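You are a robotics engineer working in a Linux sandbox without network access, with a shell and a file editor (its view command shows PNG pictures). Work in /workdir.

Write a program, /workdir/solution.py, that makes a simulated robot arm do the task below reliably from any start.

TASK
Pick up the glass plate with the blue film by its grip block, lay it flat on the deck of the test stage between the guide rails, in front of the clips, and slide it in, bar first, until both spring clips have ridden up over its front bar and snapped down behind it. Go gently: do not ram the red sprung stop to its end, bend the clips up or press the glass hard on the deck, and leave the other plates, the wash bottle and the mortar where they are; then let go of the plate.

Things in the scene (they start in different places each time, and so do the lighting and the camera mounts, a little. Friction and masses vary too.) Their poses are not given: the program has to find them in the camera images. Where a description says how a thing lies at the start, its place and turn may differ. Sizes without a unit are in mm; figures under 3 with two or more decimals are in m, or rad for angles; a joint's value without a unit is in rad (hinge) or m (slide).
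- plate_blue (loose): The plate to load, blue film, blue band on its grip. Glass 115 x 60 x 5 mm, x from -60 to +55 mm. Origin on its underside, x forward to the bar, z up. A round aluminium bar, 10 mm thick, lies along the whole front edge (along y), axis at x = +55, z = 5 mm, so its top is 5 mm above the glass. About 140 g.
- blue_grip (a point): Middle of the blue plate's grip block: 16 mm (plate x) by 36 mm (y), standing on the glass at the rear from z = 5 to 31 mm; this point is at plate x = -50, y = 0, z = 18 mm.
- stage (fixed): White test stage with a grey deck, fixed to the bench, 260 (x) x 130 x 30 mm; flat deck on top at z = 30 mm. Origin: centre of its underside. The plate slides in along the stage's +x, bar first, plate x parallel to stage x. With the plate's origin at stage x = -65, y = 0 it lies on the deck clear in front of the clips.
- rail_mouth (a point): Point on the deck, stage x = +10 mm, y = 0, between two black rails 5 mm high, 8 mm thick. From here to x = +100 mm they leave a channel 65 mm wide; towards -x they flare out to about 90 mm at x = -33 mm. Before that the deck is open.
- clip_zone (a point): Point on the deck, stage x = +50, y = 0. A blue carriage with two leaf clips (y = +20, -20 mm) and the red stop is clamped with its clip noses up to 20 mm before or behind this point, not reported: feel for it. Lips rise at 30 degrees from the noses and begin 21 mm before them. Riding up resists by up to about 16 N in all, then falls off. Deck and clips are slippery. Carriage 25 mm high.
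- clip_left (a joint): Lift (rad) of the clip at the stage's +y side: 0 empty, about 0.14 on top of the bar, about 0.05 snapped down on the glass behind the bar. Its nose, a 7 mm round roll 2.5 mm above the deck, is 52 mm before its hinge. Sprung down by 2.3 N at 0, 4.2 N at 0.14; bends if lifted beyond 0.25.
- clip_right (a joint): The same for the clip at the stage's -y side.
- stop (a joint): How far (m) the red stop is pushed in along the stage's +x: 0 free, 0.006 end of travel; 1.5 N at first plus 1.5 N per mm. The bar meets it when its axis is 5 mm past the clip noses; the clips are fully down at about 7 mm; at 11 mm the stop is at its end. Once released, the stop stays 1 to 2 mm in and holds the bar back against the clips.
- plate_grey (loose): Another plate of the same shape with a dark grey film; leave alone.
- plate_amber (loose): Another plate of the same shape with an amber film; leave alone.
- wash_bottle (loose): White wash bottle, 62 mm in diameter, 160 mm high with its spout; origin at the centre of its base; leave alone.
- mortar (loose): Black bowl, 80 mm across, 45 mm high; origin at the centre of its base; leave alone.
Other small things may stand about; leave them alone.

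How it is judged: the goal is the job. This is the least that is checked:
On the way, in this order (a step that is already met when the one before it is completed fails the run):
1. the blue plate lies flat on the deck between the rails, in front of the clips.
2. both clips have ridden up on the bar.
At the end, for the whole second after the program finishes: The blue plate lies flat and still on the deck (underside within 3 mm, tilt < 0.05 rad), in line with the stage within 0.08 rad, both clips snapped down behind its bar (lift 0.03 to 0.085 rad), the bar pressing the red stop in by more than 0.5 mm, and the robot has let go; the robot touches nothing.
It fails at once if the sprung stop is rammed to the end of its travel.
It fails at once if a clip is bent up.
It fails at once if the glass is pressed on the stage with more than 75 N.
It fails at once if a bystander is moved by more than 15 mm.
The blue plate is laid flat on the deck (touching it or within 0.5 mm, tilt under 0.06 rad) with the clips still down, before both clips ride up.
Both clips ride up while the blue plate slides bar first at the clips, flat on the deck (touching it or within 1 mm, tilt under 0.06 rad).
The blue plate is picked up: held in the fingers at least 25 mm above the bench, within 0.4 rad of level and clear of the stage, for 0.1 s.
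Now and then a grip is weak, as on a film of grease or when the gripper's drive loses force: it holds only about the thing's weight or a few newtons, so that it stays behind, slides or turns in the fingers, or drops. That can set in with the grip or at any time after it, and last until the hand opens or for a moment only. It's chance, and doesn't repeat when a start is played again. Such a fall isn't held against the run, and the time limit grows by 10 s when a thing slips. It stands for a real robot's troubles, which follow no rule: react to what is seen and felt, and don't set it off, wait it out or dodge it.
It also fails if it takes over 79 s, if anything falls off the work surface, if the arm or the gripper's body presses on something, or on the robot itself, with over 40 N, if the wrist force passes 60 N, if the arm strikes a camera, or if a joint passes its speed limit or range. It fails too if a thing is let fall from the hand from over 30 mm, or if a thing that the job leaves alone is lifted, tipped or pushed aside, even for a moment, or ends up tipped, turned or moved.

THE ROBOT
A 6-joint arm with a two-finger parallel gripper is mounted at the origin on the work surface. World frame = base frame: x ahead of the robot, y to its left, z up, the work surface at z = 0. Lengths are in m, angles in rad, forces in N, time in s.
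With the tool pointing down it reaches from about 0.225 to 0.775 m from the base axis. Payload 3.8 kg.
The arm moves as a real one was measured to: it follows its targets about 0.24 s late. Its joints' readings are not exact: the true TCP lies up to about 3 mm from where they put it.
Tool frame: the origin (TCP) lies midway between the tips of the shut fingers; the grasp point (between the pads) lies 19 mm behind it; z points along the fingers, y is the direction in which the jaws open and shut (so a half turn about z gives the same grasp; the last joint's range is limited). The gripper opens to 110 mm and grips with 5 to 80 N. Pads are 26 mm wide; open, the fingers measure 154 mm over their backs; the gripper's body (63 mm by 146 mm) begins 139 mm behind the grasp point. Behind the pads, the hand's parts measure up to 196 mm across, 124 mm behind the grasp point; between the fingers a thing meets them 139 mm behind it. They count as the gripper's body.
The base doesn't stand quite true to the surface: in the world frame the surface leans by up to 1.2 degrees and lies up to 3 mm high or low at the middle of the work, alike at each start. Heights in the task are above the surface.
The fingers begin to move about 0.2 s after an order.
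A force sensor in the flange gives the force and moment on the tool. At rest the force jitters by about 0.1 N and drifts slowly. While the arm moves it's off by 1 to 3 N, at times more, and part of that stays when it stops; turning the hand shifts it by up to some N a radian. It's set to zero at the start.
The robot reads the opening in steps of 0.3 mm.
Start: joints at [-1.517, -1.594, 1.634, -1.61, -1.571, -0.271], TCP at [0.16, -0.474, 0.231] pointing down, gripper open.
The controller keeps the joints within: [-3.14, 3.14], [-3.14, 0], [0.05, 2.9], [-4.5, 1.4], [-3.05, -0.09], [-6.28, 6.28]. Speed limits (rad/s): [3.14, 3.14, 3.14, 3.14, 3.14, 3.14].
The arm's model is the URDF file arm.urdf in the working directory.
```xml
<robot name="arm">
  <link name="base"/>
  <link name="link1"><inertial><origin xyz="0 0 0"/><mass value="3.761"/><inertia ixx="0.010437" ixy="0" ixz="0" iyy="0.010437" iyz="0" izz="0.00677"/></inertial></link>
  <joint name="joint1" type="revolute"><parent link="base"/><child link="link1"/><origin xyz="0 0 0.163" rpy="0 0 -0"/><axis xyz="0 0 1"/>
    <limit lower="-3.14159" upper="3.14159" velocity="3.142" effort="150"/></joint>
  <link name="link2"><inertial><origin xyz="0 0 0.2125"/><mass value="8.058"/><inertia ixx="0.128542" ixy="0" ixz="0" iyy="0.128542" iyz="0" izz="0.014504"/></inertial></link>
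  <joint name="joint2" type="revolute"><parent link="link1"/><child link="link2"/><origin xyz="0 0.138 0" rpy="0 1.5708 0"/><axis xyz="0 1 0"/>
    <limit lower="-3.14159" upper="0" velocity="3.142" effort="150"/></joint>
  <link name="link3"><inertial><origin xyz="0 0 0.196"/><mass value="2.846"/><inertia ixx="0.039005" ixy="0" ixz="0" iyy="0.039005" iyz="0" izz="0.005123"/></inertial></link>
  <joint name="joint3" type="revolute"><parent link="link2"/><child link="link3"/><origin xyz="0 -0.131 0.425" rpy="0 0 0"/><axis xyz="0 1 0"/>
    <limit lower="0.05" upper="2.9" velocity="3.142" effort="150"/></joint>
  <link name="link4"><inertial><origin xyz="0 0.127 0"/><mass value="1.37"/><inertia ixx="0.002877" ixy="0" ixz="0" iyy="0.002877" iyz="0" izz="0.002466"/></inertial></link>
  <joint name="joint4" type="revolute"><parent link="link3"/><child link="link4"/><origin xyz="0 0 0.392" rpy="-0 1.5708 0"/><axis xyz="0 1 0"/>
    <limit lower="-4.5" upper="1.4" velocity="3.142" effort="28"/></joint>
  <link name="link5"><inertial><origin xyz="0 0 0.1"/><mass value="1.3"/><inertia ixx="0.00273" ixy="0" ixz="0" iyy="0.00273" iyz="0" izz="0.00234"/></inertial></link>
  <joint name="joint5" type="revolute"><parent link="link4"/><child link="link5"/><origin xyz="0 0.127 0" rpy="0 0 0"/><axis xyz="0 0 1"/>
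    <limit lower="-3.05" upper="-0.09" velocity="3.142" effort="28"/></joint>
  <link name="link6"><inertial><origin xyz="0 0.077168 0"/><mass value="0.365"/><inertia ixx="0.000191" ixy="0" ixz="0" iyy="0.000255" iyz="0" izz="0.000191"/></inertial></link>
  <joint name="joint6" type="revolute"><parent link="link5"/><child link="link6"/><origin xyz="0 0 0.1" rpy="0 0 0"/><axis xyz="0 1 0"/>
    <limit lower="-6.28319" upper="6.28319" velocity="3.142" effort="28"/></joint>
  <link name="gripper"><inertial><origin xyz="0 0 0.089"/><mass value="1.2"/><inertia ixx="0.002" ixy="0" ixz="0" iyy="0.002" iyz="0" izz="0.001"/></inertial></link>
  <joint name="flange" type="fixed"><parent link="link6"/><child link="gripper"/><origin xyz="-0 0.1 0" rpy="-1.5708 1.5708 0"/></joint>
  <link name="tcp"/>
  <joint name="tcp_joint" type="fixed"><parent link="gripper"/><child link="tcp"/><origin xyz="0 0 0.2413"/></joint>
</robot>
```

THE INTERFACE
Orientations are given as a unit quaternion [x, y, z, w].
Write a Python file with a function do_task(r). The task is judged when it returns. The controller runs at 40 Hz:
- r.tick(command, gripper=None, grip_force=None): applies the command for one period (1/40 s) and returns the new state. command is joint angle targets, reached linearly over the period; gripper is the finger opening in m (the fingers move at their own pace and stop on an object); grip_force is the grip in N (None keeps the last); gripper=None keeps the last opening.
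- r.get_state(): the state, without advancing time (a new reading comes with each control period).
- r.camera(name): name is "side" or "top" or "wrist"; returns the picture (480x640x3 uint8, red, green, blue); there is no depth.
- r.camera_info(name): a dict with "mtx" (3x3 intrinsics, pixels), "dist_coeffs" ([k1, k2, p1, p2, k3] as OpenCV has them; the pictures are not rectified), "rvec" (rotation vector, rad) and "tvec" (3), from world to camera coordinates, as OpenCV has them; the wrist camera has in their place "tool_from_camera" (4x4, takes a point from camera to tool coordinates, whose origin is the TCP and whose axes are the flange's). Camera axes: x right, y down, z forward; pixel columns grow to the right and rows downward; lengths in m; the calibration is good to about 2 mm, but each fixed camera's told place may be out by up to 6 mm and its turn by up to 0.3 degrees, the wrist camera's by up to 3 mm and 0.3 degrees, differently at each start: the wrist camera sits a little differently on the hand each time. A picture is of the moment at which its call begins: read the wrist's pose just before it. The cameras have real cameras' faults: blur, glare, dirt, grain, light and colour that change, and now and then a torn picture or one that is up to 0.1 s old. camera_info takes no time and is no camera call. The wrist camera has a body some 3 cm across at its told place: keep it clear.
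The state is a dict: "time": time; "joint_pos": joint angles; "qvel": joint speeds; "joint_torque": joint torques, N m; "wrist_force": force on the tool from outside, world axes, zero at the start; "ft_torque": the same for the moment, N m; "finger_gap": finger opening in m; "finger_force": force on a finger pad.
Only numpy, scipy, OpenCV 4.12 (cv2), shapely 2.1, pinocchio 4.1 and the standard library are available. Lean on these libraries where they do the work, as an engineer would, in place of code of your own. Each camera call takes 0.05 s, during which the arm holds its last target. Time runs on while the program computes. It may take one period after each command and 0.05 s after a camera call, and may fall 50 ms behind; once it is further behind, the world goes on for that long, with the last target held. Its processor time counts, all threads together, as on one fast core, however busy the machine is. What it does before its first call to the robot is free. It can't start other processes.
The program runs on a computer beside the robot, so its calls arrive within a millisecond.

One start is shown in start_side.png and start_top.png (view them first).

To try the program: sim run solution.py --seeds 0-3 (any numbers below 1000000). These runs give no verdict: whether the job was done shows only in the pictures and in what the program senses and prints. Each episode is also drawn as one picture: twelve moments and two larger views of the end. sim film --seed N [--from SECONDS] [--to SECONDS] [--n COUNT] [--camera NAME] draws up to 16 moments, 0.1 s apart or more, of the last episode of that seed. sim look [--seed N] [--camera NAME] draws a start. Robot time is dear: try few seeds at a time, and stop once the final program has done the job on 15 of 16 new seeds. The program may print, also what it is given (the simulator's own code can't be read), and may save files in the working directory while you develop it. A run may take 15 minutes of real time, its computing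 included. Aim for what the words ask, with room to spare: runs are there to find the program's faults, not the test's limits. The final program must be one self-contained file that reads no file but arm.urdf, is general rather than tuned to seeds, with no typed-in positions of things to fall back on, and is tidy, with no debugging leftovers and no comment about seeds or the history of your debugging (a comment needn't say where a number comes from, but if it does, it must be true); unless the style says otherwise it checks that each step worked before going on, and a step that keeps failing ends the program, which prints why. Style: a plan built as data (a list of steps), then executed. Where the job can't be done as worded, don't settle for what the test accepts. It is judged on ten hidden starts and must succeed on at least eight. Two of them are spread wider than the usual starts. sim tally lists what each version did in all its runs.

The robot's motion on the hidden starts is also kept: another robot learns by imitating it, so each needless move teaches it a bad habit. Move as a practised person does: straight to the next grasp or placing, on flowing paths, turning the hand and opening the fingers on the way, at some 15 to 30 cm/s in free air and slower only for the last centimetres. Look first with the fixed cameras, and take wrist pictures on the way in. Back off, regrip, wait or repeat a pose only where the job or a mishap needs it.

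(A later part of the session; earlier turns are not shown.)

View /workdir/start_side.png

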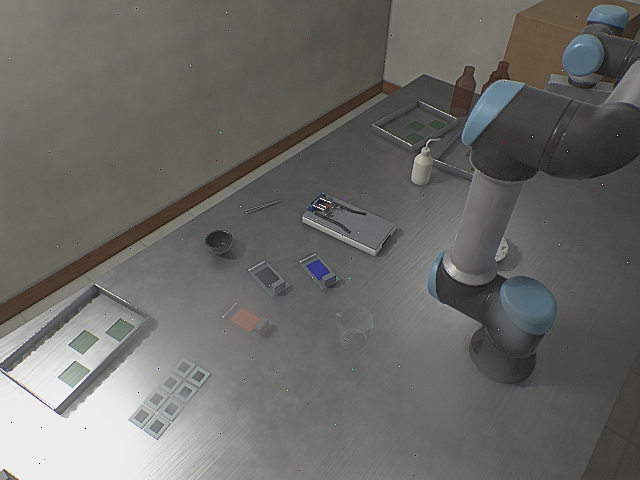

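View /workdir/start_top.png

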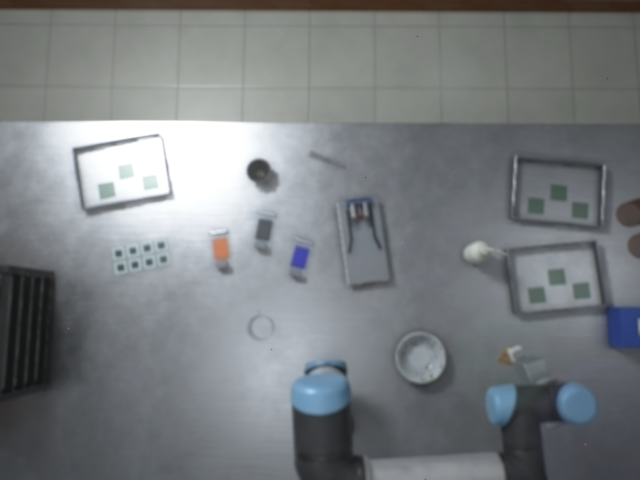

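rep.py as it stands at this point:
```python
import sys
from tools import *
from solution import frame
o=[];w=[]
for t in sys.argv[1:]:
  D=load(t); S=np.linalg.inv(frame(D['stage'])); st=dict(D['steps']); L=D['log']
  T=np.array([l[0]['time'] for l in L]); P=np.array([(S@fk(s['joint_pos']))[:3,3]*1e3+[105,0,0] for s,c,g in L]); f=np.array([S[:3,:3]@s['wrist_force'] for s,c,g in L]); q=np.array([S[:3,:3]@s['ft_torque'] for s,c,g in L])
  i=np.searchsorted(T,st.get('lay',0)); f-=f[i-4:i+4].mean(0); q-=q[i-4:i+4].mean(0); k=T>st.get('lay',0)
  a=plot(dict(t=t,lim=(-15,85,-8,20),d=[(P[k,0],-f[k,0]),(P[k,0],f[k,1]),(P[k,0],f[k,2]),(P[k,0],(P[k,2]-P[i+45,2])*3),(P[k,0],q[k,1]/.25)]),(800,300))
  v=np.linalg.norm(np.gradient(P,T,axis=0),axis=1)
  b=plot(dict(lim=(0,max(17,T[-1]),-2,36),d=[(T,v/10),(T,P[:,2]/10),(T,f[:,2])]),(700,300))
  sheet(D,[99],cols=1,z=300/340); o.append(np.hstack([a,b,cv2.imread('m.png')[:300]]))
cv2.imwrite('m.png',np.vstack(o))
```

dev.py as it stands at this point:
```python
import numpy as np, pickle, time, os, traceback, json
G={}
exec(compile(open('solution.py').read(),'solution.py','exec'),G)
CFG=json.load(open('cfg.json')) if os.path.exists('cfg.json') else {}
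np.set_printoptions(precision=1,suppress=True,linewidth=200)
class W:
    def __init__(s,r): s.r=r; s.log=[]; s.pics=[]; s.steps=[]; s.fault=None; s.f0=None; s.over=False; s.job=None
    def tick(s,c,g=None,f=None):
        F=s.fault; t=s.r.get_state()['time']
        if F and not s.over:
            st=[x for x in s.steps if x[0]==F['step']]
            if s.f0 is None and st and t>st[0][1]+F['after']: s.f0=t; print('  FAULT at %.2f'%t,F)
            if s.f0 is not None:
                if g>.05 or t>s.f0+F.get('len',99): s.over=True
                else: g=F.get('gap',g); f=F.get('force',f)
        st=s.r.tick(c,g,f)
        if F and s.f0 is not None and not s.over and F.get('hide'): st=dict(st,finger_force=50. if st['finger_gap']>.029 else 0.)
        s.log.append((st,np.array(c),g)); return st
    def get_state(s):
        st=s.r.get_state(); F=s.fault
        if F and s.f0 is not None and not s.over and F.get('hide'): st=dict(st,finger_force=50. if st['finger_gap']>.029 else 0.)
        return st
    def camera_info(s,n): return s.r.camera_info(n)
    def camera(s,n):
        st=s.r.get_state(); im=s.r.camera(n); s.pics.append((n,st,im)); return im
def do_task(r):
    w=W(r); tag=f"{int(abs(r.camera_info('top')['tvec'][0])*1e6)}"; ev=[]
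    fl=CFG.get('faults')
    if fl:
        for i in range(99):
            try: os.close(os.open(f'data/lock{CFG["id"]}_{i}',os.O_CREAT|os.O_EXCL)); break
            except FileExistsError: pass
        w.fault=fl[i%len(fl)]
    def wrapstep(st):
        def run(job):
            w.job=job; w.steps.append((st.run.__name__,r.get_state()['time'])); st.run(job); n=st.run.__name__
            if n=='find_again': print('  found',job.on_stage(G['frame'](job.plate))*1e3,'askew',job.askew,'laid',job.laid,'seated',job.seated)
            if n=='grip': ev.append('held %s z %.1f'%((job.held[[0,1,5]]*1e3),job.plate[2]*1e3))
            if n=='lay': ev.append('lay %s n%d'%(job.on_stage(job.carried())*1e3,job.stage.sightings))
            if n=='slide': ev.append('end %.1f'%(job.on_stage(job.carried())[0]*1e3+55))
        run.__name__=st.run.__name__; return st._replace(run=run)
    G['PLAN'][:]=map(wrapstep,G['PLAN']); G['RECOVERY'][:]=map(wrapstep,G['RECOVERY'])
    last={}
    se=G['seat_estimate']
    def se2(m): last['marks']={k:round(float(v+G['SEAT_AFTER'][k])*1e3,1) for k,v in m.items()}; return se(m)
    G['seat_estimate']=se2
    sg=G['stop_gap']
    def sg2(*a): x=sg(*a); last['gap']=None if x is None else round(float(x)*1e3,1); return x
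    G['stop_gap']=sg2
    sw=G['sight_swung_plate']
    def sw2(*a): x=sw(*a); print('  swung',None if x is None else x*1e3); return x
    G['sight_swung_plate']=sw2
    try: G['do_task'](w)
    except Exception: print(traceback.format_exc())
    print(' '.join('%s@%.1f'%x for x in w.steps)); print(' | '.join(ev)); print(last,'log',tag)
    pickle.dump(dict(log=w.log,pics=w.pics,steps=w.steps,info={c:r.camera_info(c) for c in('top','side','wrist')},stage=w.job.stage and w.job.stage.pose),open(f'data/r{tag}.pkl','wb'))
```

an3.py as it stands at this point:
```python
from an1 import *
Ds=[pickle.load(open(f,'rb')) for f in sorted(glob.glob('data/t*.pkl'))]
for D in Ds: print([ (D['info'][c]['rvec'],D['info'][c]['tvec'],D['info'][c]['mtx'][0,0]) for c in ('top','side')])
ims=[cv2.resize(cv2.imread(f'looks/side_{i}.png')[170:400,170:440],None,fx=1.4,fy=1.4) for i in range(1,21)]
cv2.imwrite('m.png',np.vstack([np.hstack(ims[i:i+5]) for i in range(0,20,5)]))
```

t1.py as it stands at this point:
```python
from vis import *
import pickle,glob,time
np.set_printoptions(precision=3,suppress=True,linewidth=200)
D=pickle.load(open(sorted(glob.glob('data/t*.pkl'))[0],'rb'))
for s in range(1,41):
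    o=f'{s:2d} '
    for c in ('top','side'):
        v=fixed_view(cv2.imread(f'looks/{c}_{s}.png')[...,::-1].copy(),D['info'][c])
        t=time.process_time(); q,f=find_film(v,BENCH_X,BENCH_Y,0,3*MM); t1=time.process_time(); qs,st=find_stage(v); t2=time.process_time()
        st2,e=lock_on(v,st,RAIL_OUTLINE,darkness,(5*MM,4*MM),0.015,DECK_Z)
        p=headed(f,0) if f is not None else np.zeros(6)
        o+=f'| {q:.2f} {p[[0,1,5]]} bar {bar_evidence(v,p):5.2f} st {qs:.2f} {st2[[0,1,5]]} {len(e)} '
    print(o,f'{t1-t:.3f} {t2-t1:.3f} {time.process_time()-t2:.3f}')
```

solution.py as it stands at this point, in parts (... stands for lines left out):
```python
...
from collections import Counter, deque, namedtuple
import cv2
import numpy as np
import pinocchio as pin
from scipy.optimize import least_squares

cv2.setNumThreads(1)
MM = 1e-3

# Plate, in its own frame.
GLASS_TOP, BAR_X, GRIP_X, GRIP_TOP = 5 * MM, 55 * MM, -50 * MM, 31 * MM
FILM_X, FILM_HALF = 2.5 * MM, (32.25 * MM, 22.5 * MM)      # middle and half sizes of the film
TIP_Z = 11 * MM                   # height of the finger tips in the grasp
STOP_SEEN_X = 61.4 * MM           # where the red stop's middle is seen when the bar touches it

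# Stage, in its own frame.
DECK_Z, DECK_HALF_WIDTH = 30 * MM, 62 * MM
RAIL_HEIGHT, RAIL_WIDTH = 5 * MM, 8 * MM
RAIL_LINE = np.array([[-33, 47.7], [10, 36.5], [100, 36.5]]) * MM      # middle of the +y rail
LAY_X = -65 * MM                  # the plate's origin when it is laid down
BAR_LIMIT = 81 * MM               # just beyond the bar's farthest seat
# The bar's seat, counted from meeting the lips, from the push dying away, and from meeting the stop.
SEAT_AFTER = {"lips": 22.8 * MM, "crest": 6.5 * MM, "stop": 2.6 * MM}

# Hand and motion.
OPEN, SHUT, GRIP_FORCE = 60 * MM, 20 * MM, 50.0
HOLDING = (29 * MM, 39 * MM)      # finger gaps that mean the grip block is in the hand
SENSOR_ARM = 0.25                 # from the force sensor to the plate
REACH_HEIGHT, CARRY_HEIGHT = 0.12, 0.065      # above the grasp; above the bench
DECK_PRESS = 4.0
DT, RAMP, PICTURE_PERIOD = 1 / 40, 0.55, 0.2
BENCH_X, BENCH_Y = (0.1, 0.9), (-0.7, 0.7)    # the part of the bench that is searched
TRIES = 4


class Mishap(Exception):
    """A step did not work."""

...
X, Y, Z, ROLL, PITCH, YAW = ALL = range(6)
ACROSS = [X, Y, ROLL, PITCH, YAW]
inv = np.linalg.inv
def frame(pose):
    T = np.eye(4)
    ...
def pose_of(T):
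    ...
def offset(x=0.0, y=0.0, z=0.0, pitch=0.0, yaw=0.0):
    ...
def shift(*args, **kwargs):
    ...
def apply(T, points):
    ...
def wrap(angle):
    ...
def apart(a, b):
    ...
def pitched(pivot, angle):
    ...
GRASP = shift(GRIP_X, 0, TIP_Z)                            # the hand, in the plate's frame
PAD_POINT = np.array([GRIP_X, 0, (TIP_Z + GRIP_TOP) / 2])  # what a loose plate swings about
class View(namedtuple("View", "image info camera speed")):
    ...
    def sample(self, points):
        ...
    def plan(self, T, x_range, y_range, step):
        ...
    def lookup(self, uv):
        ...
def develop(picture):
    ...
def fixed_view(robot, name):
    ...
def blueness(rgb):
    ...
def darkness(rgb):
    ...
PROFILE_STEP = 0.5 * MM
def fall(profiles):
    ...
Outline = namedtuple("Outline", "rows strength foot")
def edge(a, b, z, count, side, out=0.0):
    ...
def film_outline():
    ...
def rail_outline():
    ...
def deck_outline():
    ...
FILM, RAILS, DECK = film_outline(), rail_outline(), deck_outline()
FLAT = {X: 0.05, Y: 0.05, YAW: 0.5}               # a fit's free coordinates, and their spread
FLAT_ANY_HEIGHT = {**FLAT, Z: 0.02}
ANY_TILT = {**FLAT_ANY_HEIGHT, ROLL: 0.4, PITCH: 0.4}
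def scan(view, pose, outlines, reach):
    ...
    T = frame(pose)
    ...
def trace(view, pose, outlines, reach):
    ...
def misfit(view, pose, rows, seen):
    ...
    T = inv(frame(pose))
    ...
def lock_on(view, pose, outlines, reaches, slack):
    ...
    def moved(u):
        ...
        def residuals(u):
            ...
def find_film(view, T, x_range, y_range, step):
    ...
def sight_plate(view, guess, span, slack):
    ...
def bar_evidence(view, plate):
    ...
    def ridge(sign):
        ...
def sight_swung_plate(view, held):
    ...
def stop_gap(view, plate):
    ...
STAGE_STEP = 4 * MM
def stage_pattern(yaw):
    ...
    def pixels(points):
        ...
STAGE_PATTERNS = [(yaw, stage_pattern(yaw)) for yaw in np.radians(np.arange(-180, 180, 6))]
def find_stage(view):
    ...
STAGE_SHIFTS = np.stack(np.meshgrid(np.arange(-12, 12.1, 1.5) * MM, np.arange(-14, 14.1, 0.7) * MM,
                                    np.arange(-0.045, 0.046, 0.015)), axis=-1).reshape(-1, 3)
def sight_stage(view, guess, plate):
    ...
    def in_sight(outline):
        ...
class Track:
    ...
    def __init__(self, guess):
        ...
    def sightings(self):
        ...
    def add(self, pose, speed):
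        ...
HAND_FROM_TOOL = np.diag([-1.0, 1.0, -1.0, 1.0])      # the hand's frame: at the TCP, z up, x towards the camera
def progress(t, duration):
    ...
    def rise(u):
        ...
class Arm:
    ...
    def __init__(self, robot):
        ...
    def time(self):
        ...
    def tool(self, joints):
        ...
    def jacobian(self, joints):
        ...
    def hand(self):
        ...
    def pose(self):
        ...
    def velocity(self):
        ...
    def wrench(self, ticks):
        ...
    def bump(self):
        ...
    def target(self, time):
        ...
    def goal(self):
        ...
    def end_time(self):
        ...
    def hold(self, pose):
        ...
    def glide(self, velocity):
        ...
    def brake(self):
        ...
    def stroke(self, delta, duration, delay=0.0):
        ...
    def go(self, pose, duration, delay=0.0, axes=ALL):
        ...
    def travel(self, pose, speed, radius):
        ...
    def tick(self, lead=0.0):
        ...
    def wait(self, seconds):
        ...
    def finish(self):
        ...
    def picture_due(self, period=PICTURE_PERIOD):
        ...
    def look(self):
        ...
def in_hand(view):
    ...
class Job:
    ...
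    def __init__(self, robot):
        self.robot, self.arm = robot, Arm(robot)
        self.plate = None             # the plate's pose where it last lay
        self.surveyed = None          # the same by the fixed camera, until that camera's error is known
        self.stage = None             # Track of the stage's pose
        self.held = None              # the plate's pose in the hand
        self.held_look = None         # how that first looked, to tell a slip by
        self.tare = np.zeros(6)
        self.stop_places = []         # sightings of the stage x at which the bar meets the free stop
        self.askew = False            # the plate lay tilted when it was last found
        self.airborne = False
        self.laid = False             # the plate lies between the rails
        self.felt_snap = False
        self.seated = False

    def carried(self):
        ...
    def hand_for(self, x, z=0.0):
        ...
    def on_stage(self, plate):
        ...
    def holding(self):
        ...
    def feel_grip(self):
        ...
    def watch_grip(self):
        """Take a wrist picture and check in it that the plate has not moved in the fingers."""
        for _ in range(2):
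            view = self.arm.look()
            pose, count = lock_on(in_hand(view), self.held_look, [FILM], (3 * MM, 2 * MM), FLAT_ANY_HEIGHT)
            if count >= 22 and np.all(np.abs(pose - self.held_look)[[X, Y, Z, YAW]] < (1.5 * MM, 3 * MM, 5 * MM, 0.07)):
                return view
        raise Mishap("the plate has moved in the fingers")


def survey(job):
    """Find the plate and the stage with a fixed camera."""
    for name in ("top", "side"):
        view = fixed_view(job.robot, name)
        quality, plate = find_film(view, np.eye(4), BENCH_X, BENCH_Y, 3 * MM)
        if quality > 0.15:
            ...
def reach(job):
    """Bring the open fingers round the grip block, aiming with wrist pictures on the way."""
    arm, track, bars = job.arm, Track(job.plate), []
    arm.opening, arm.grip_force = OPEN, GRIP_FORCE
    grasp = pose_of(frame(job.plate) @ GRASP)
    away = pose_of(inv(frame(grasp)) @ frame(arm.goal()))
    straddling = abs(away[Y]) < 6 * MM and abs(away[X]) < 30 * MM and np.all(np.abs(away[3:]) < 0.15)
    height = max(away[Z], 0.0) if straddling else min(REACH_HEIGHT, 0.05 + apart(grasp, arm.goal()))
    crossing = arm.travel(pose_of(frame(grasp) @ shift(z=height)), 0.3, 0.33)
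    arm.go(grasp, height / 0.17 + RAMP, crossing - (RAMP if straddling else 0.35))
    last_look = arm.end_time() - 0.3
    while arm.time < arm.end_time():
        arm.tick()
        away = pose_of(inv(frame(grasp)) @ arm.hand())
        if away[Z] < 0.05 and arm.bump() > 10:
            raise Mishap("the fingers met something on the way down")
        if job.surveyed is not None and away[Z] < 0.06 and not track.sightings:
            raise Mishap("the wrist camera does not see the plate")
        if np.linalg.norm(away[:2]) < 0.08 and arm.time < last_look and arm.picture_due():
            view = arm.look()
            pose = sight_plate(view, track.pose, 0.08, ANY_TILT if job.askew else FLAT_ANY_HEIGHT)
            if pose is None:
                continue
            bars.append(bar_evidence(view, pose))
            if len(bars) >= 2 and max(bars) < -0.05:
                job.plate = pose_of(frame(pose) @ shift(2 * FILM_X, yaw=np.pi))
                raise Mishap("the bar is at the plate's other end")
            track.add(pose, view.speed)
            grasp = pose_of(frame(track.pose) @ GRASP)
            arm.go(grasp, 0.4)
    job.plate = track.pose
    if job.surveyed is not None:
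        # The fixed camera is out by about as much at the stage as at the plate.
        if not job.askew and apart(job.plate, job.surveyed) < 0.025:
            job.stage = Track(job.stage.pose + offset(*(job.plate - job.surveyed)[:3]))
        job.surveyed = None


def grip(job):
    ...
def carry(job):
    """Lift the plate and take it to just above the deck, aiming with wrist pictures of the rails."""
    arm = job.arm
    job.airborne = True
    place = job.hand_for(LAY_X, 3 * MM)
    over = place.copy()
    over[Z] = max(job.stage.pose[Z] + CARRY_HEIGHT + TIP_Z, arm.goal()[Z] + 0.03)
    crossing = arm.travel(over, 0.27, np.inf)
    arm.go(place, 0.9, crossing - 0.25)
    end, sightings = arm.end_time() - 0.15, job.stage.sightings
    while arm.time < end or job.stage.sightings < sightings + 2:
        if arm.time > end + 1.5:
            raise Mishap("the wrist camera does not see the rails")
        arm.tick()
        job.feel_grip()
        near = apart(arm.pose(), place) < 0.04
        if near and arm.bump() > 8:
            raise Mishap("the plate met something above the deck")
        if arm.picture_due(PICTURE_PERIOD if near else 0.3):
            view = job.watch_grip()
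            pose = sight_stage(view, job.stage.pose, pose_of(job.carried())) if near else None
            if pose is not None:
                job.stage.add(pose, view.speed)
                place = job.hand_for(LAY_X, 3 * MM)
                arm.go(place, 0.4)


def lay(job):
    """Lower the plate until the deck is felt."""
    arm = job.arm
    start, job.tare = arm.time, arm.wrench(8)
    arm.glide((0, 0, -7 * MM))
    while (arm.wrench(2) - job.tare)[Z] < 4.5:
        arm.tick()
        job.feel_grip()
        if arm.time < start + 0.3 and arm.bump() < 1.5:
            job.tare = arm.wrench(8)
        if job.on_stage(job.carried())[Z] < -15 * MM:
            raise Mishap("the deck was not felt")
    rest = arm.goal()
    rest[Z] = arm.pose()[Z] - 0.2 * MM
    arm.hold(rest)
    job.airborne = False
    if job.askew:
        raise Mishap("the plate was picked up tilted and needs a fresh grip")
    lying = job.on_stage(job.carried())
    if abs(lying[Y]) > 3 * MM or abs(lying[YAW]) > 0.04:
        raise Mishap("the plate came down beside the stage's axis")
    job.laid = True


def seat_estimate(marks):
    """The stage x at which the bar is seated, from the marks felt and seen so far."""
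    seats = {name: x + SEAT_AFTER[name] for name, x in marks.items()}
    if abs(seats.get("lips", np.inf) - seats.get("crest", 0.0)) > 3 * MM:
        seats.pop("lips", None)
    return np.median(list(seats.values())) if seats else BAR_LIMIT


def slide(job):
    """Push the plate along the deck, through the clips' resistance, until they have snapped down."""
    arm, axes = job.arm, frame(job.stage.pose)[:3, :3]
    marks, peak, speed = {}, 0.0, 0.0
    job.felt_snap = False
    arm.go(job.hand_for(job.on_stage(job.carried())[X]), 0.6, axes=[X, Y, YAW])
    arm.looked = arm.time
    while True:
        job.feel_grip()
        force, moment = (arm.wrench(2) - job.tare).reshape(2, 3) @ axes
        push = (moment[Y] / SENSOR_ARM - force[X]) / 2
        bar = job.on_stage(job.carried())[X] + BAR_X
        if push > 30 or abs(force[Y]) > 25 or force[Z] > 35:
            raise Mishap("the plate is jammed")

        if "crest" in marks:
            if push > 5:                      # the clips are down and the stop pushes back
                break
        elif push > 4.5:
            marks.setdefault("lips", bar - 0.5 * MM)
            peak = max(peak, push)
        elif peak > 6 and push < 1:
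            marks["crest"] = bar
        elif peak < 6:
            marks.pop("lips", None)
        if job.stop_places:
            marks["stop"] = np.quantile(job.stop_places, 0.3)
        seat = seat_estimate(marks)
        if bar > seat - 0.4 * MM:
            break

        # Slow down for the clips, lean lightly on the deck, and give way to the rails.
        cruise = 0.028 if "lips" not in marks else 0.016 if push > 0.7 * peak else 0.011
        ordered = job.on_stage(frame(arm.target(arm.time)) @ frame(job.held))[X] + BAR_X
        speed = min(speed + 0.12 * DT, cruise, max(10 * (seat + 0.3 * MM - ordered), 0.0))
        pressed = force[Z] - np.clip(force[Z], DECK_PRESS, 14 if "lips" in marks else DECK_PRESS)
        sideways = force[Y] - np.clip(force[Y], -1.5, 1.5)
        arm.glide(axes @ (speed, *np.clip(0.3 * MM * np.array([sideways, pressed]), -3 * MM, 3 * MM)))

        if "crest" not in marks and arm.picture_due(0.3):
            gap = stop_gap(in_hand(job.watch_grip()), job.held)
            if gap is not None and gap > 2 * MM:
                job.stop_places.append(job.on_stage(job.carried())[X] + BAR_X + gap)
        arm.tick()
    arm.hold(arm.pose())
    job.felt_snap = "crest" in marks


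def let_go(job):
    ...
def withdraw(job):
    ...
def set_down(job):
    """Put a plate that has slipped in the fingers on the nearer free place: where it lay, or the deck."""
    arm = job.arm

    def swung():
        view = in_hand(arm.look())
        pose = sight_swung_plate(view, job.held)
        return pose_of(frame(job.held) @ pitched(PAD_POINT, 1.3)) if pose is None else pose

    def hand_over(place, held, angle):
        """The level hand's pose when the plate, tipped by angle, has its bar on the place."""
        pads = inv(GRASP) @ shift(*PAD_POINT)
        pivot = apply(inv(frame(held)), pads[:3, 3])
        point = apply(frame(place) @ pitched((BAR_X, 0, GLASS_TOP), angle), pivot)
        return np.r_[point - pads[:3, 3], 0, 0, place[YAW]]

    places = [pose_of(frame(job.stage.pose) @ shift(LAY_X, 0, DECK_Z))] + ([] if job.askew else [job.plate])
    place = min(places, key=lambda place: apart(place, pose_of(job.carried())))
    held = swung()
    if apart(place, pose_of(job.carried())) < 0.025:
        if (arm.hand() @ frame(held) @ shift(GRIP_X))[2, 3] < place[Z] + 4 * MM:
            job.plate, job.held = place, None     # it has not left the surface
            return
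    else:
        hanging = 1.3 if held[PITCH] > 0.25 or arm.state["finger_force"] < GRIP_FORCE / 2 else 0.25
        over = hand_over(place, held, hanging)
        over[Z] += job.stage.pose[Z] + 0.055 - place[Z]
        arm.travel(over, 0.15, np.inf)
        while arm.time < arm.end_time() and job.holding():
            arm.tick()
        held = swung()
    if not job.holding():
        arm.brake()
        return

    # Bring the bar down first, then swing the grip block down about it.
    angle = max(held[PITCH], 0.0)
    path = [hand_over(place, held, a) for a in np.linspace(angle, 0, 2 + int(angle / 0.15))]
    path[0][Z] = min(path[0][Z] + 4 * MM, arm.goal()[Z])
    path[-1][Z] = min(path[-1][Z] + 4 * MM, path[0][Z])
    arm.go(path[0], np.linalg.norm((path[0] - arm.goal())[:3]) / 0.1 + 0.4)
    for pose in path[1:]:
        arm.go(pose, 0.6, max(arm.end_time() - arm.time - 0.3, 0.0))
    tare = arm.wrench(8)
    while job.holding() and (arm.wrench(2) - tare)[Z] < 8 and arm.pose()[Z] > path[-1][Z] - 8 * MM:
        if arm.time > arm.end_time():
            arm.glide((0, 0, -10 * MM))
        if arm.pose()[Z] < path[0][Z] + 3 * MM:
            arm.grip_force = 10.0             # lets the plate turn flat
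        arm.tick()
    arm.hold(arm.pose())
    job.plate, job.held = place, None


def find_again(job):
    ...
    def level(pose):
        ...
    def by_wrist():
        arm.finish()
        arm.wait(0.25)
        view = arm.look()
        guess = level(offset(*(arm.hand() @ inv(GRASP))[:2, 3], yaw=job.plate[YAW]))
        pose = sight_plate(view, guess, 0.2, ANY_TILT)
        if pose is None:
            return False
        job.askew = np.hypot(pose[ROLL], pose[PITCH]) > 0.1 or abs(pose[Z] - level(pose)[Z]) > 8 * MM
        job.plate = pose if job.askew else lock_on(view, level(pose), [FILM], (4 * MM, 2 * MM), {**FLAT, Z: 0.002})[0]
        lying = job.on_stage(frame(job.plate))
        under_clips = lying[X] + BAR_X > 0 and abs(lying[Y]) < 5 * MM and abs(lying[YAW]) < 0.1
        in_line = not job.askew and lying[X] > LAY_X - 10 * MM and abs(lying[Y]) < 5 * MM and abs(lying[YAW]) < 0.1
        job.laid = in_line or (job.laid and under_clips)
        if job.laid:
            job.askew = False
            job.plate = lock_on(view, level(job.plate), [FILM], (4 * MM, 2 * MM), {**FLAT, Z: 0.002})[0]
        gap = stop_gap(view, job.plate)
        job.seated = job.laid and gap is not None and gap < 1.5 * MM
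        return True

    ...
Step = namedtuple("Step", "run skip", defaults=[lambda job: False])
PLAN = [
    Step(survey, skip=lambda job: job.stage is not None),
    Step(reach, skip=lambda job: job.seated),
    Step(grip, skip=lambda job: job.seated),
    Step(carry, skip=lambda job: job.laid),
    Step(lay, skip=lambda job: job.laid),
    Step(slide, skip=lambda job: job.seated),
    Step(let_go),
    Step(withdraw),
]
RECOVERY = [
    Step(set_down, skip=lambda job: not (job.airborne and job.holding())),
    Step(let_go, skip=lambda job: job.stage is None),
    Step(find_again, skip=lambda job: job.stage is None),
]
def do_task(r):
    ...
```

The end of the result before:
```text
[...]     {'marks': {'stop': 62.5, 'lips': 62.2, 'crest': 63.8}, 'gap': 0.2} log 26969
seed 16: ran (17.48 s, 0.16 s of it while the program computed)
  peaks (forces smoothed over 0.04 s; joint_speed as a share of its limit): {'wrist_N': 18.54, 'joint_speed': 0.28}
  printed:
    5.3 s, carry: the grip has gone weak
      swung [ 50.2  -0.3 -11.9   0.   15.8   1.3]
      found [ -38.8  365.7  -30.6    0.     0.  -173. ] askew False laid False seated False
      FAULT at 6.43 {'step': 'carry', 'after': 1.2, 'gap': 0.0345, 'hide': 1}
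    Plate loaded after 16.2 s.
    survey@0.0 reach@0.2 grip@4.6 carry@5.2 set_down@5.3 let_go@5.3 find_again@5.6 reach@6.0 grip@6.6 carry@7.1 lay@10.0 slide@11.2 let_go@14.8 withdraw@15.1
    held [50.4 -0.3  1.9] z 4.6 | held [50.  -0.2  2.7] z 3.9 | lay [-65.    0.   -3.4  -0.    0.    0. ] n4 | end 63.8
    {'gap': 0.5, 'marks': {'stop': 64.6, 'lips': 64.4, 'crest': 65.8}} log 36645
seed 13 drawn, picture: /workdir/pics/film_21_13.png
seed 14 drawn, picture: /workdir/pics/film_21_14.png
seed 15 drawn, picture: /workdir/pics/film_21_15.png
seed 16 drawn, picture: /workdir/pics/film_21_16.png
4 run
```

```bash
cd /workdir; sim film --seed 14 --from 5.4 --to 12 --n 16 --camera wrist; python rep.py 28005 362 26969 36645; cp $(ls -t pics/part*_14.png | head -1) m2.png
```

View /workdir/m2.png

View /workdir/m.png

```text
picture: /workdir/pics/part_2_14.png
```

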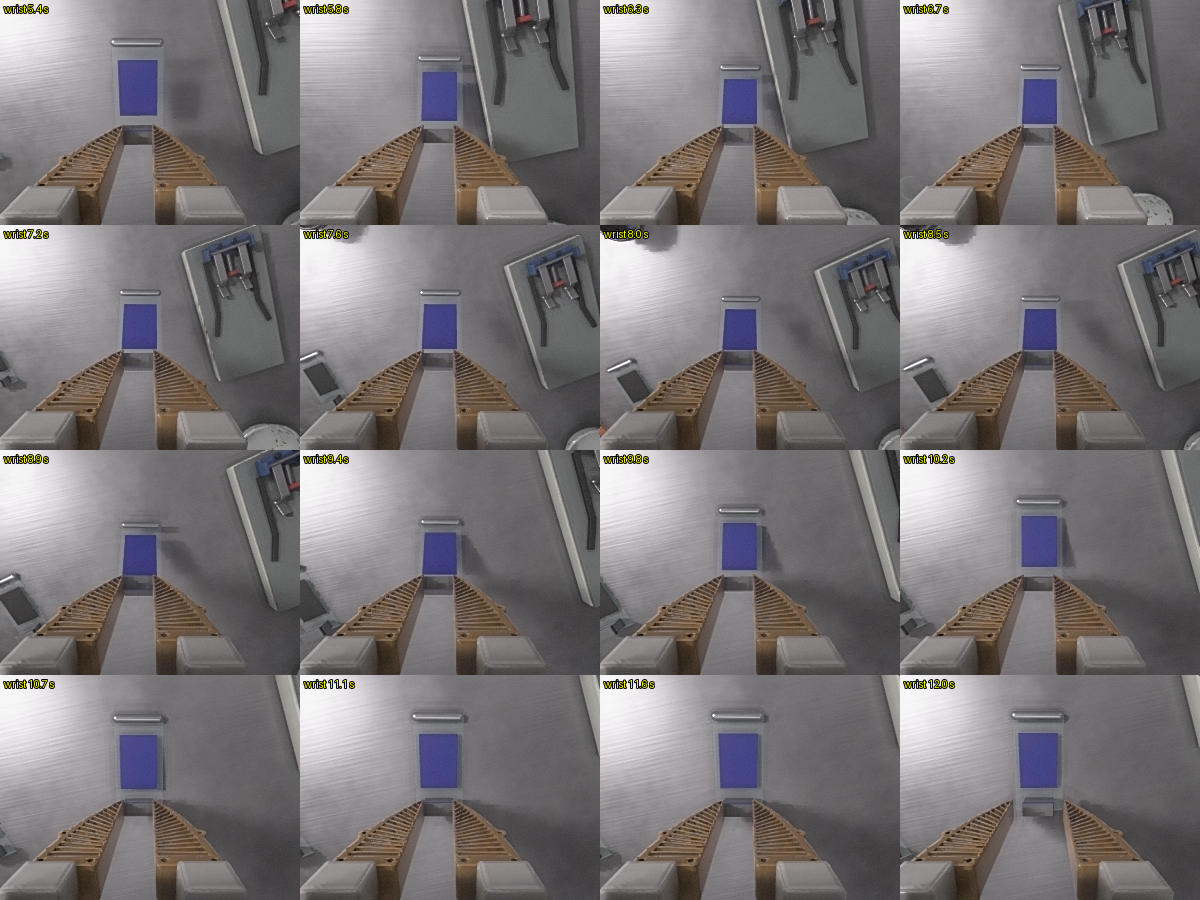

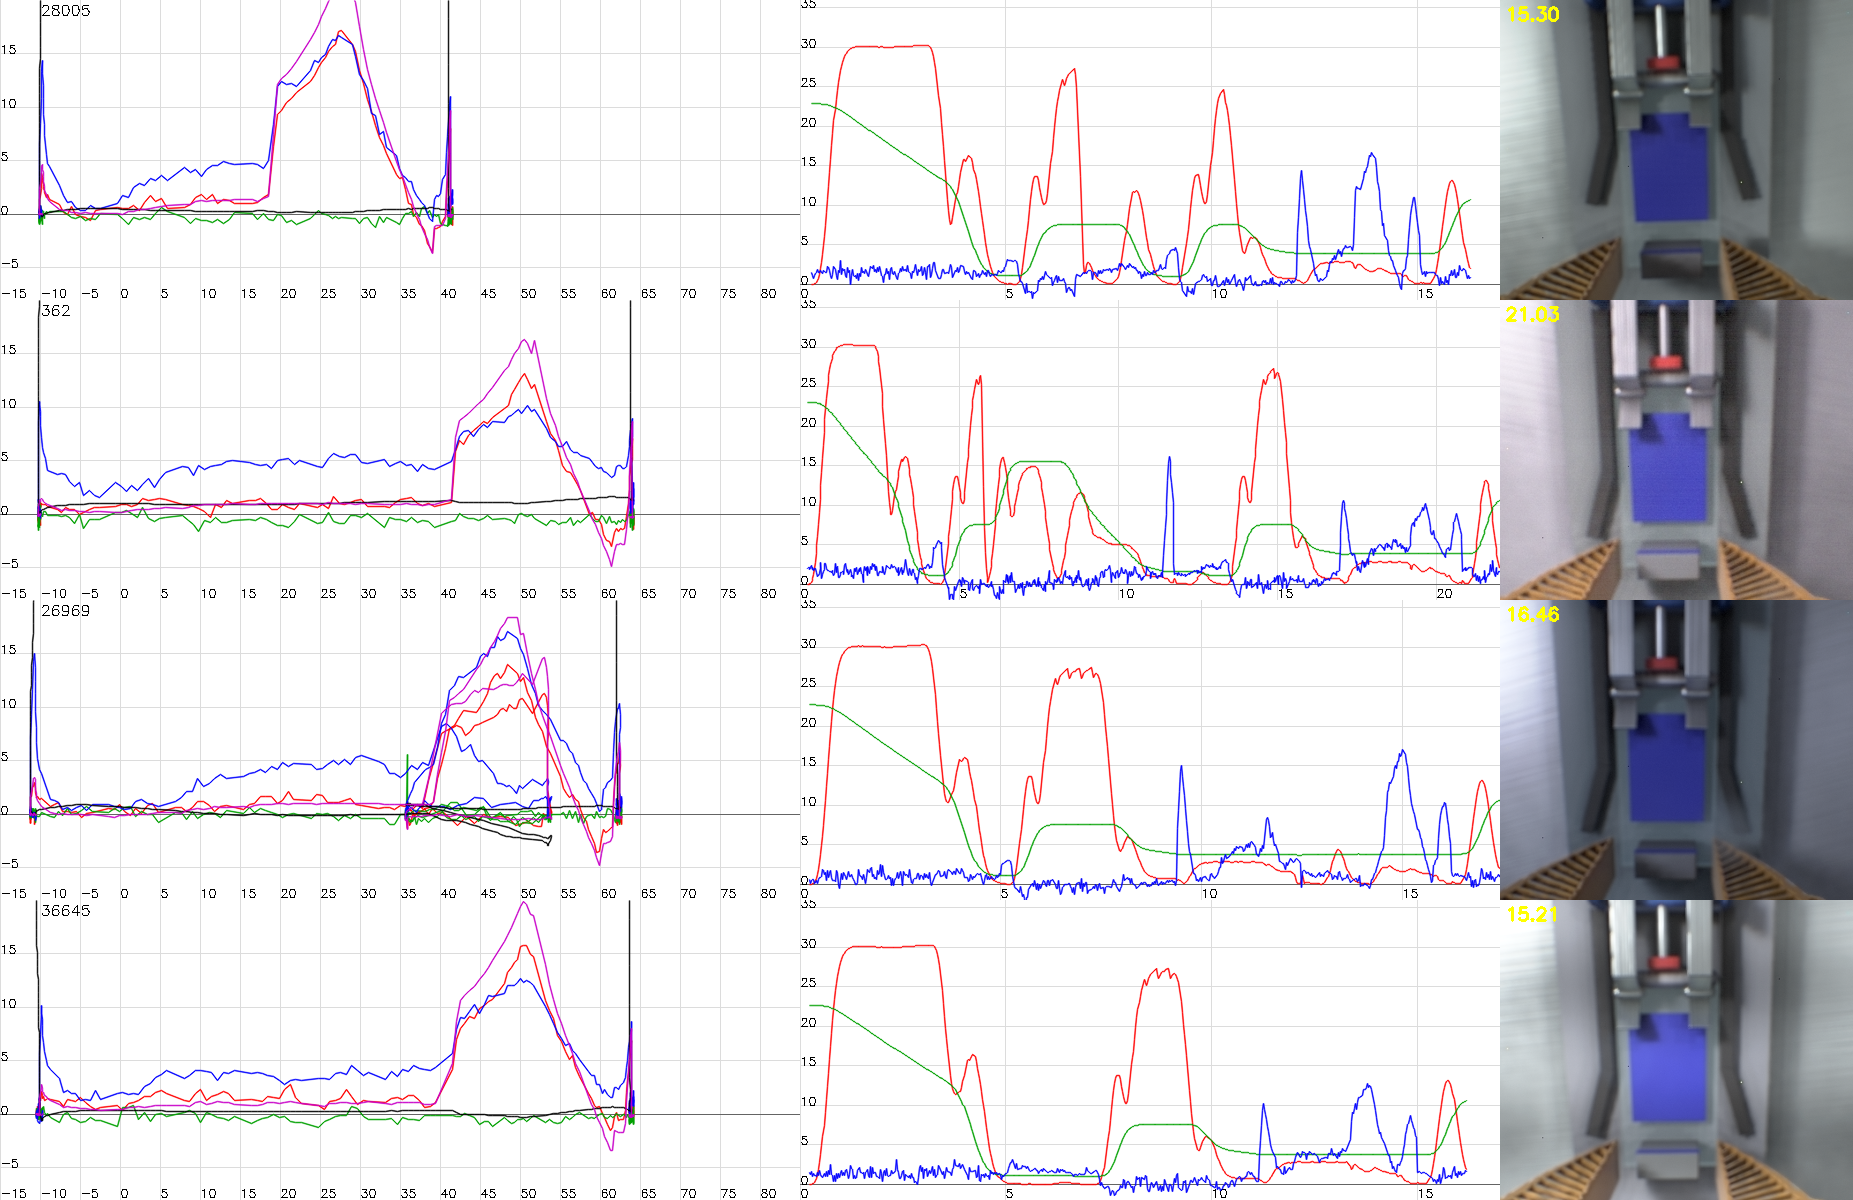

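```bash
cd /workdir; python - <<'E'
s=open('solution.py').read()
def rep(a,b):
    global s
    assert s.count(a)==1,a
    s=s.replace(a,b)
rep("2.5 * MM, (32.25 * MM, 22.5 * MM)      #","2 * MM, (32.8 * MM, 22.85 * MM)        #")
rep("TIP_Z = 11 * MM ","TIP_Z = 12 * MM ")
rep("61.4 * MM","61.9 * MM")
rep("30 * MM, 62 * MM","30 * MM, 63 * MM")
rep("[-33, 47.7]","[-33, 48.4]")
rep("""        self.surveyed = None          # the same by the fixed camera, until that camera's error is known
""","""        self.sighted = False          # the wrist camera has seen it there
        self.surveyed = None          # its pose by the fixed camera, until that camera's error is known
""")
rep("""        self.askew = False  ""","""        self.bar_limit = BAR_LIMIT    # the bar's seat, once it has been felt
        self.askew = False  """)
rep("""        if away[Z] < 0.05 and arm.bump() > 10:
            raise Mishap("the fingers met something on the way down")
        if job.surveyed is not None and away[Z] < 0.06 and not track.sightings:
""","""        if away[Z] < 0.05 and arm.bump() > 8:
            if away[Z] > 6 * MM:
                raise Mishap("the fingers met something on the way down")
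            arm.hold(arm.pose() + offset(z=3 * MM))       # the tips have touched the glass
        if away[Z] < 0.06 and not job.sighted:
""")
rep("""arm.time < last_look and arm.picture_due():""","""arm.time < min(last_look, arm.end_time()) and arm.picture_due():""")
rep("""            track.add(pose, view.speed)
""","""            job.sighted = True
            track.add(pose, view.speed)
""")
rep("""        raise Mishap("the plate was picked up tilted and needs a fresh grip")
""","""        raise Mishap("the plate was picked up tilted and needs a fresh grip")
    job.watch_rails(job.watch_grip())
""")
rep("""        raise Mishap("the plate has moved in the fingers")
""","""        raise Mishap("the plate has moved in the fingers")

    def watch_rails(self, view):
        \"\"\"Refine the stage's pose with a wrist picture; tells whether the rails were seen.\"\"\"
        pose = sight_stage(view, self.stage.pose, pose_of(self.carried()))
        if pose is not None:
            self.stage.add(pose, view.speed)
        return pose is not None
""")
rep("""            pose = sight_stage(view, job.stage.pose, pose_of(job.carried())) if near else None
            if pose is not None:
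                job.stage.add(pose, view.speed)
""","""            if near and job.watch_rails(view):
""")
rep("def seat_estimate(marks):","def seat_estimate(marks, limit):")
rep("if seats else BAR_LIMIT","if seats else limit")
rep("seat = seat_estimate(marks)","seat = seat_estimate(marks, job.bar_limit)")
rep("""        if bar > seat - 0.4 * MM:""","""        if "crest" in marks:
            job.bar_limit = seat
        if bar > seat - 0.4 * MM:""")
rep("stop_gap(in_hand(job.watch_grip()), job.held)","stop_gap(in_hand(job.watch_grip()), job.held_look)")
rep("pitched(PAD_POINT, 1.3))","pitched(PAD_POINT, HANGING))")
rep("hanging = 1.3 if","hanging = HANGING if")
rep("DECK_PRESS = 4.0\n","DECK_PRESS = 4.0\nHANGING = 1.0                     # how far a loosely held plate may swing down\n")
rep("""        under_clips = lying[X] + BAR_X > 0 and abs(lying[Y]) < 5 * MM and abs(lying[YAW]) < 0.1
        in_line = not job.askew and lying[X] > LAY_X - 10 * MM and abs(lying[Y]) < 5 * MM and abs(lying[YAW]) < 0.1
        job.laid = in_line or (job.laid and under_clips)
""","""        in_line = job.stage.sightings and lying[X] > LAY_X - 10 * MM and abs(lying[Y]) < 5 * MM and abs(lying[YAW]) < 0.1
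        job.sighted, job.laid = True, in_line and (job.laid or not job.askew)
""")
rep("""        job.plate = pose if job.askew else lock_on(view, level(pose), [FILM], (4 * MM, 2 * MM), {**FLAT, Z: 0.002})[0]
        lying = job.on_stage(frame(job.plate))
""","""        lying = job.on_stage(frame(pose))
""")
rep("""        if job.laid:
            job.askew = False
            job.plate = lock_on(view, level(job.plate), [FILM], (4 * MM, 2 * MM), {**FLAT, Z: 0.002})[0]
""","""        job.askew = job.askew and not job.laid
        job.plate = pose if job.askew else lock_on(view, level(pose), [FILM], (4 * MM, 2 * MM), {**FLAT, Z: 0.002})[0]
""")
open('solution.py','w').write(s)
d=open('dev.py').read()
d=d.replace("def se2(m):","def se2(m,l):").replace("return se(m)","return se(m,l)")
open('dev.py','w').write(d)
E
cat > t3.py <<'E'
from solution import *
import pickle,glob
D=pickle.load(open(sorted(glob.glob('data/t*.pkl'))[0],'rb'))
class R:
    def camera_info(s,n): return D['info'][n]
    def camera(s,n): return s.im
r=R(); out={c:[] for c in('top','side')}
for s in range(1,41):
    for c in out:
        r.im=cv2.imread(f'looks/{c}_{s}.png')[...,::-1].copy(); v=fixed_view(r,c)
        q,f=find_film(v,np.eye(4),BENCH_X,BENCH_Y,3*MM); qs,st=find_stage(v)
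        m=np.zeros((480,640),np.uint8)
        for p,(a,b) in ((f,(.07,.04)),(st,(.15,.09))):
            P=apply(frame(p),np.array([[x,y,z] for x in(-a,a) for y in(-b,b) for z in(0,.05)]))
            if p is f: mf=None
            uv=cv2.projectPoints(P,v.info['rvec'],v.info['tvec'],v.info['mtx'],None)[0].astype(np.int32); cv2.fillConvexPoly(m,cv2.convexHull(uv),255)
        r.im=cv2.inpaint(r.im,m,3,cv2.INPAINT_TELEA); v=fixed_view(r,c)
        out[c].append((q,find_film(v,np.eye(4),BENCH_X,BENCH_Y,3*MM)[0],qs,find_stage(v)[0]))
for c in out:
    a=np.array(out[c]); print(c,'film true min',np.sort(a[:,0])[:3],'false max',np.sort(a[:,1])[-3:],'stage true',np.sort(a[:,2])[:3],'false',np.sort(a[:,3])[-3:])
E
python t3.py
cat > cfg.json <<'E'
{"id":2,"faults":[{"step":"carry","after":1.1,"force":5,"hide":1},{"step":"carry","after":1.9,"gap":0.045,"len":0.4},{"step":"slide","after":2.2,"gap":0.0346,"hide":1},{"step":"carry","after":1.6,"gap":0.045,"len":0.4}]}
E
sim run dev.py --seeds 17,24,29,39 | cut -c1-260
```

```text
top film true min [0.34511323 0.34607816 0.35362231] false max [0.07830151 0.08375385 0.14755501] stage true [0.55327606 0.70168579 0.78566086] false [0.55335927 0.57774794 0.60611886]
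side film true min [0.27782411 0.36007947 0.38098854] false max [0.05989648 0.07168613 0.07896299] stage true [0.76023942 0.77803832 0.79784238] false [0.45866755 0.47709885 0.71831173]
seed 17: ran (14.12 s, 0.17 s of it while the program computed)
  peaks (forces smoothed over 0.04 s; joint_speed as a share of its limit): {'wrist_N': 20.77, 'joint_speed': 0.25}
  printed:
      FAULT at 6.12 {'step': 'carry', 'after': 1.6, 'gap': 0.045, 'len': 0.4}
    6.3 s, carry: the grip has gone weak
      swung [ 48.9   0.  -19.9   0.   26.9  -2.3]
      found [-67.3   2.3  -2.2   0.    0.  -49. ] askew False laid True seated False
    Plate loaded after 12.8 s.
    survey@0.0 reach@0.2 grip@3.9 carry@4.5 set_down@6.3 let_go@6.4 find_again@6.7 reach@7.0 grip@7.8 slide@8.4 let_go@11.4 withdraw@11.7
    held [50.2 -0.  -0.6] z -0.6 | held [50.   0.1 -1.8] z 27.1 | end 46.0
    {'gap': 0.3, 'marks': {'stop': 46.8, 'lips': 46.7, 'crest': 48.0}} log 30399
seed 24: ran (13.6 s, 0.23 s of it while the program computed)
  peaks (forces smoothed over 0.04 s; joint_speed as a share of its limit): {'wrist_N': 18.1, 'joint_speed': 0.27}
  printed:
      FAULT at 9.70 {'step': 'slide', 'after': 2.2, 'gap': 0.0346, 'hide': 1}
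    Plate loaded after 12.3 s.
    survey@0.0 reach@0.3 grip@4.0 carry@4.6 lay@6.6 slide@7.5 let_go@10.9 withdraw@11.2
    held [ 50.3   0.8 -24.9] z -6.5 | lay [-64.9   0.   -1.   -0.1  -0.3  -0.6] n5 | end 60.7
    {'marks': {'stop': 61.7, 'lips': 61.0, 'crest': 62.4}, 'gap': 0.2} log 30269
seed 29: ran (14.16 s, 0.21 s of it while the program computed)
  peaks (forces smoothed over 0.04 s; joint_speed as a share of its limit): {'wrist_N': 18.87, 'joint_speed': 0.23}
  printed:
      FAULT at 6.31 {'step': 'carry', 'after': 1.9, 'gap': 0.045, 'len': 0.4}
    6.5 s, carry: the grip has gone weak
      swung [ 48.8  -0.4 -16.7   0.   51.2   5.1]
      found [-65.9   1.3   0.4   0.    0.  -15.1] askew False laid True seated False
    Plate loaded after 12.9 s.
    survey@0.0 reach@0.3 grip@3.8 carry@4.4 set_down@6.5 let_go@6.6 find_again@6.9 reach@7.2 grip@8.0 slide@8.6 let_go@11.4 withdraw@11.8
    held [49.7 -0.3 -5.4] z -4.0 | held [49.9 -0.3  2.4] z 26.5 | end 42.6
    {'gap': 0.2, 'marks': {'stop': 43.2, 'lips': 43.2, 'crest': 44.3}} log 46185
seed 39: ran (20.42 s, 0.27 s of it while the program computed)
  peaks (forces smoothed over 0.04 s; joint_speed as a share of its limit): {'wrist_N': 18.15, 'joint_speed': 0.3}
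  printed:
      FAULT at 6.39 {'step': 'carry', 'after': 1.1, 'force': 5, 'hide': 1}
    6.8 s, carry: the plate has moved in the fingers
      swung [ 48.3  -0.9 -16.1   0.   93.9   6.8]
      swung [ 48.4  -1.2 -14.8   0.   85.2   7.3]
      found [-64.1   0.2   1.5   0.   -0.   10.1] askew False laid 0 seated 0
    Plate loaded after 19.1 s.
    survey@0.0 reach@0.4 grip@4.7 carry@5.3 set_down@6.8 let_go@10.5 find_again@10.8 reach@11.1 grip@11.7 carry@12.3 lay@13.7 slide@14.3 let_go@17.7 withdraw@18.0
    held [50.4 -1.2  8.4] z -5.1 | held [50.2 -0.9 16.3] z 26.6 | lay [-64.7  -0.1   1.5  -0.1  -0.9  -0. ] n8 | end 61.0
    {'gap': 0.1, 'marks': {'stop': 61.7, 'lips': 63.7, 'crest': 62.2}} log 9671
seed 17 drawn, picture: /workdir/pics/film_25_17.png
seed 24 drawn, picture: /workdir/pics/film_25_24.png
seed 29 drawn, picture: /workdir/pics/film_25_29.png
seed 39 drawn, picture: /workdir/pics/film_25_39.png
4 run
```

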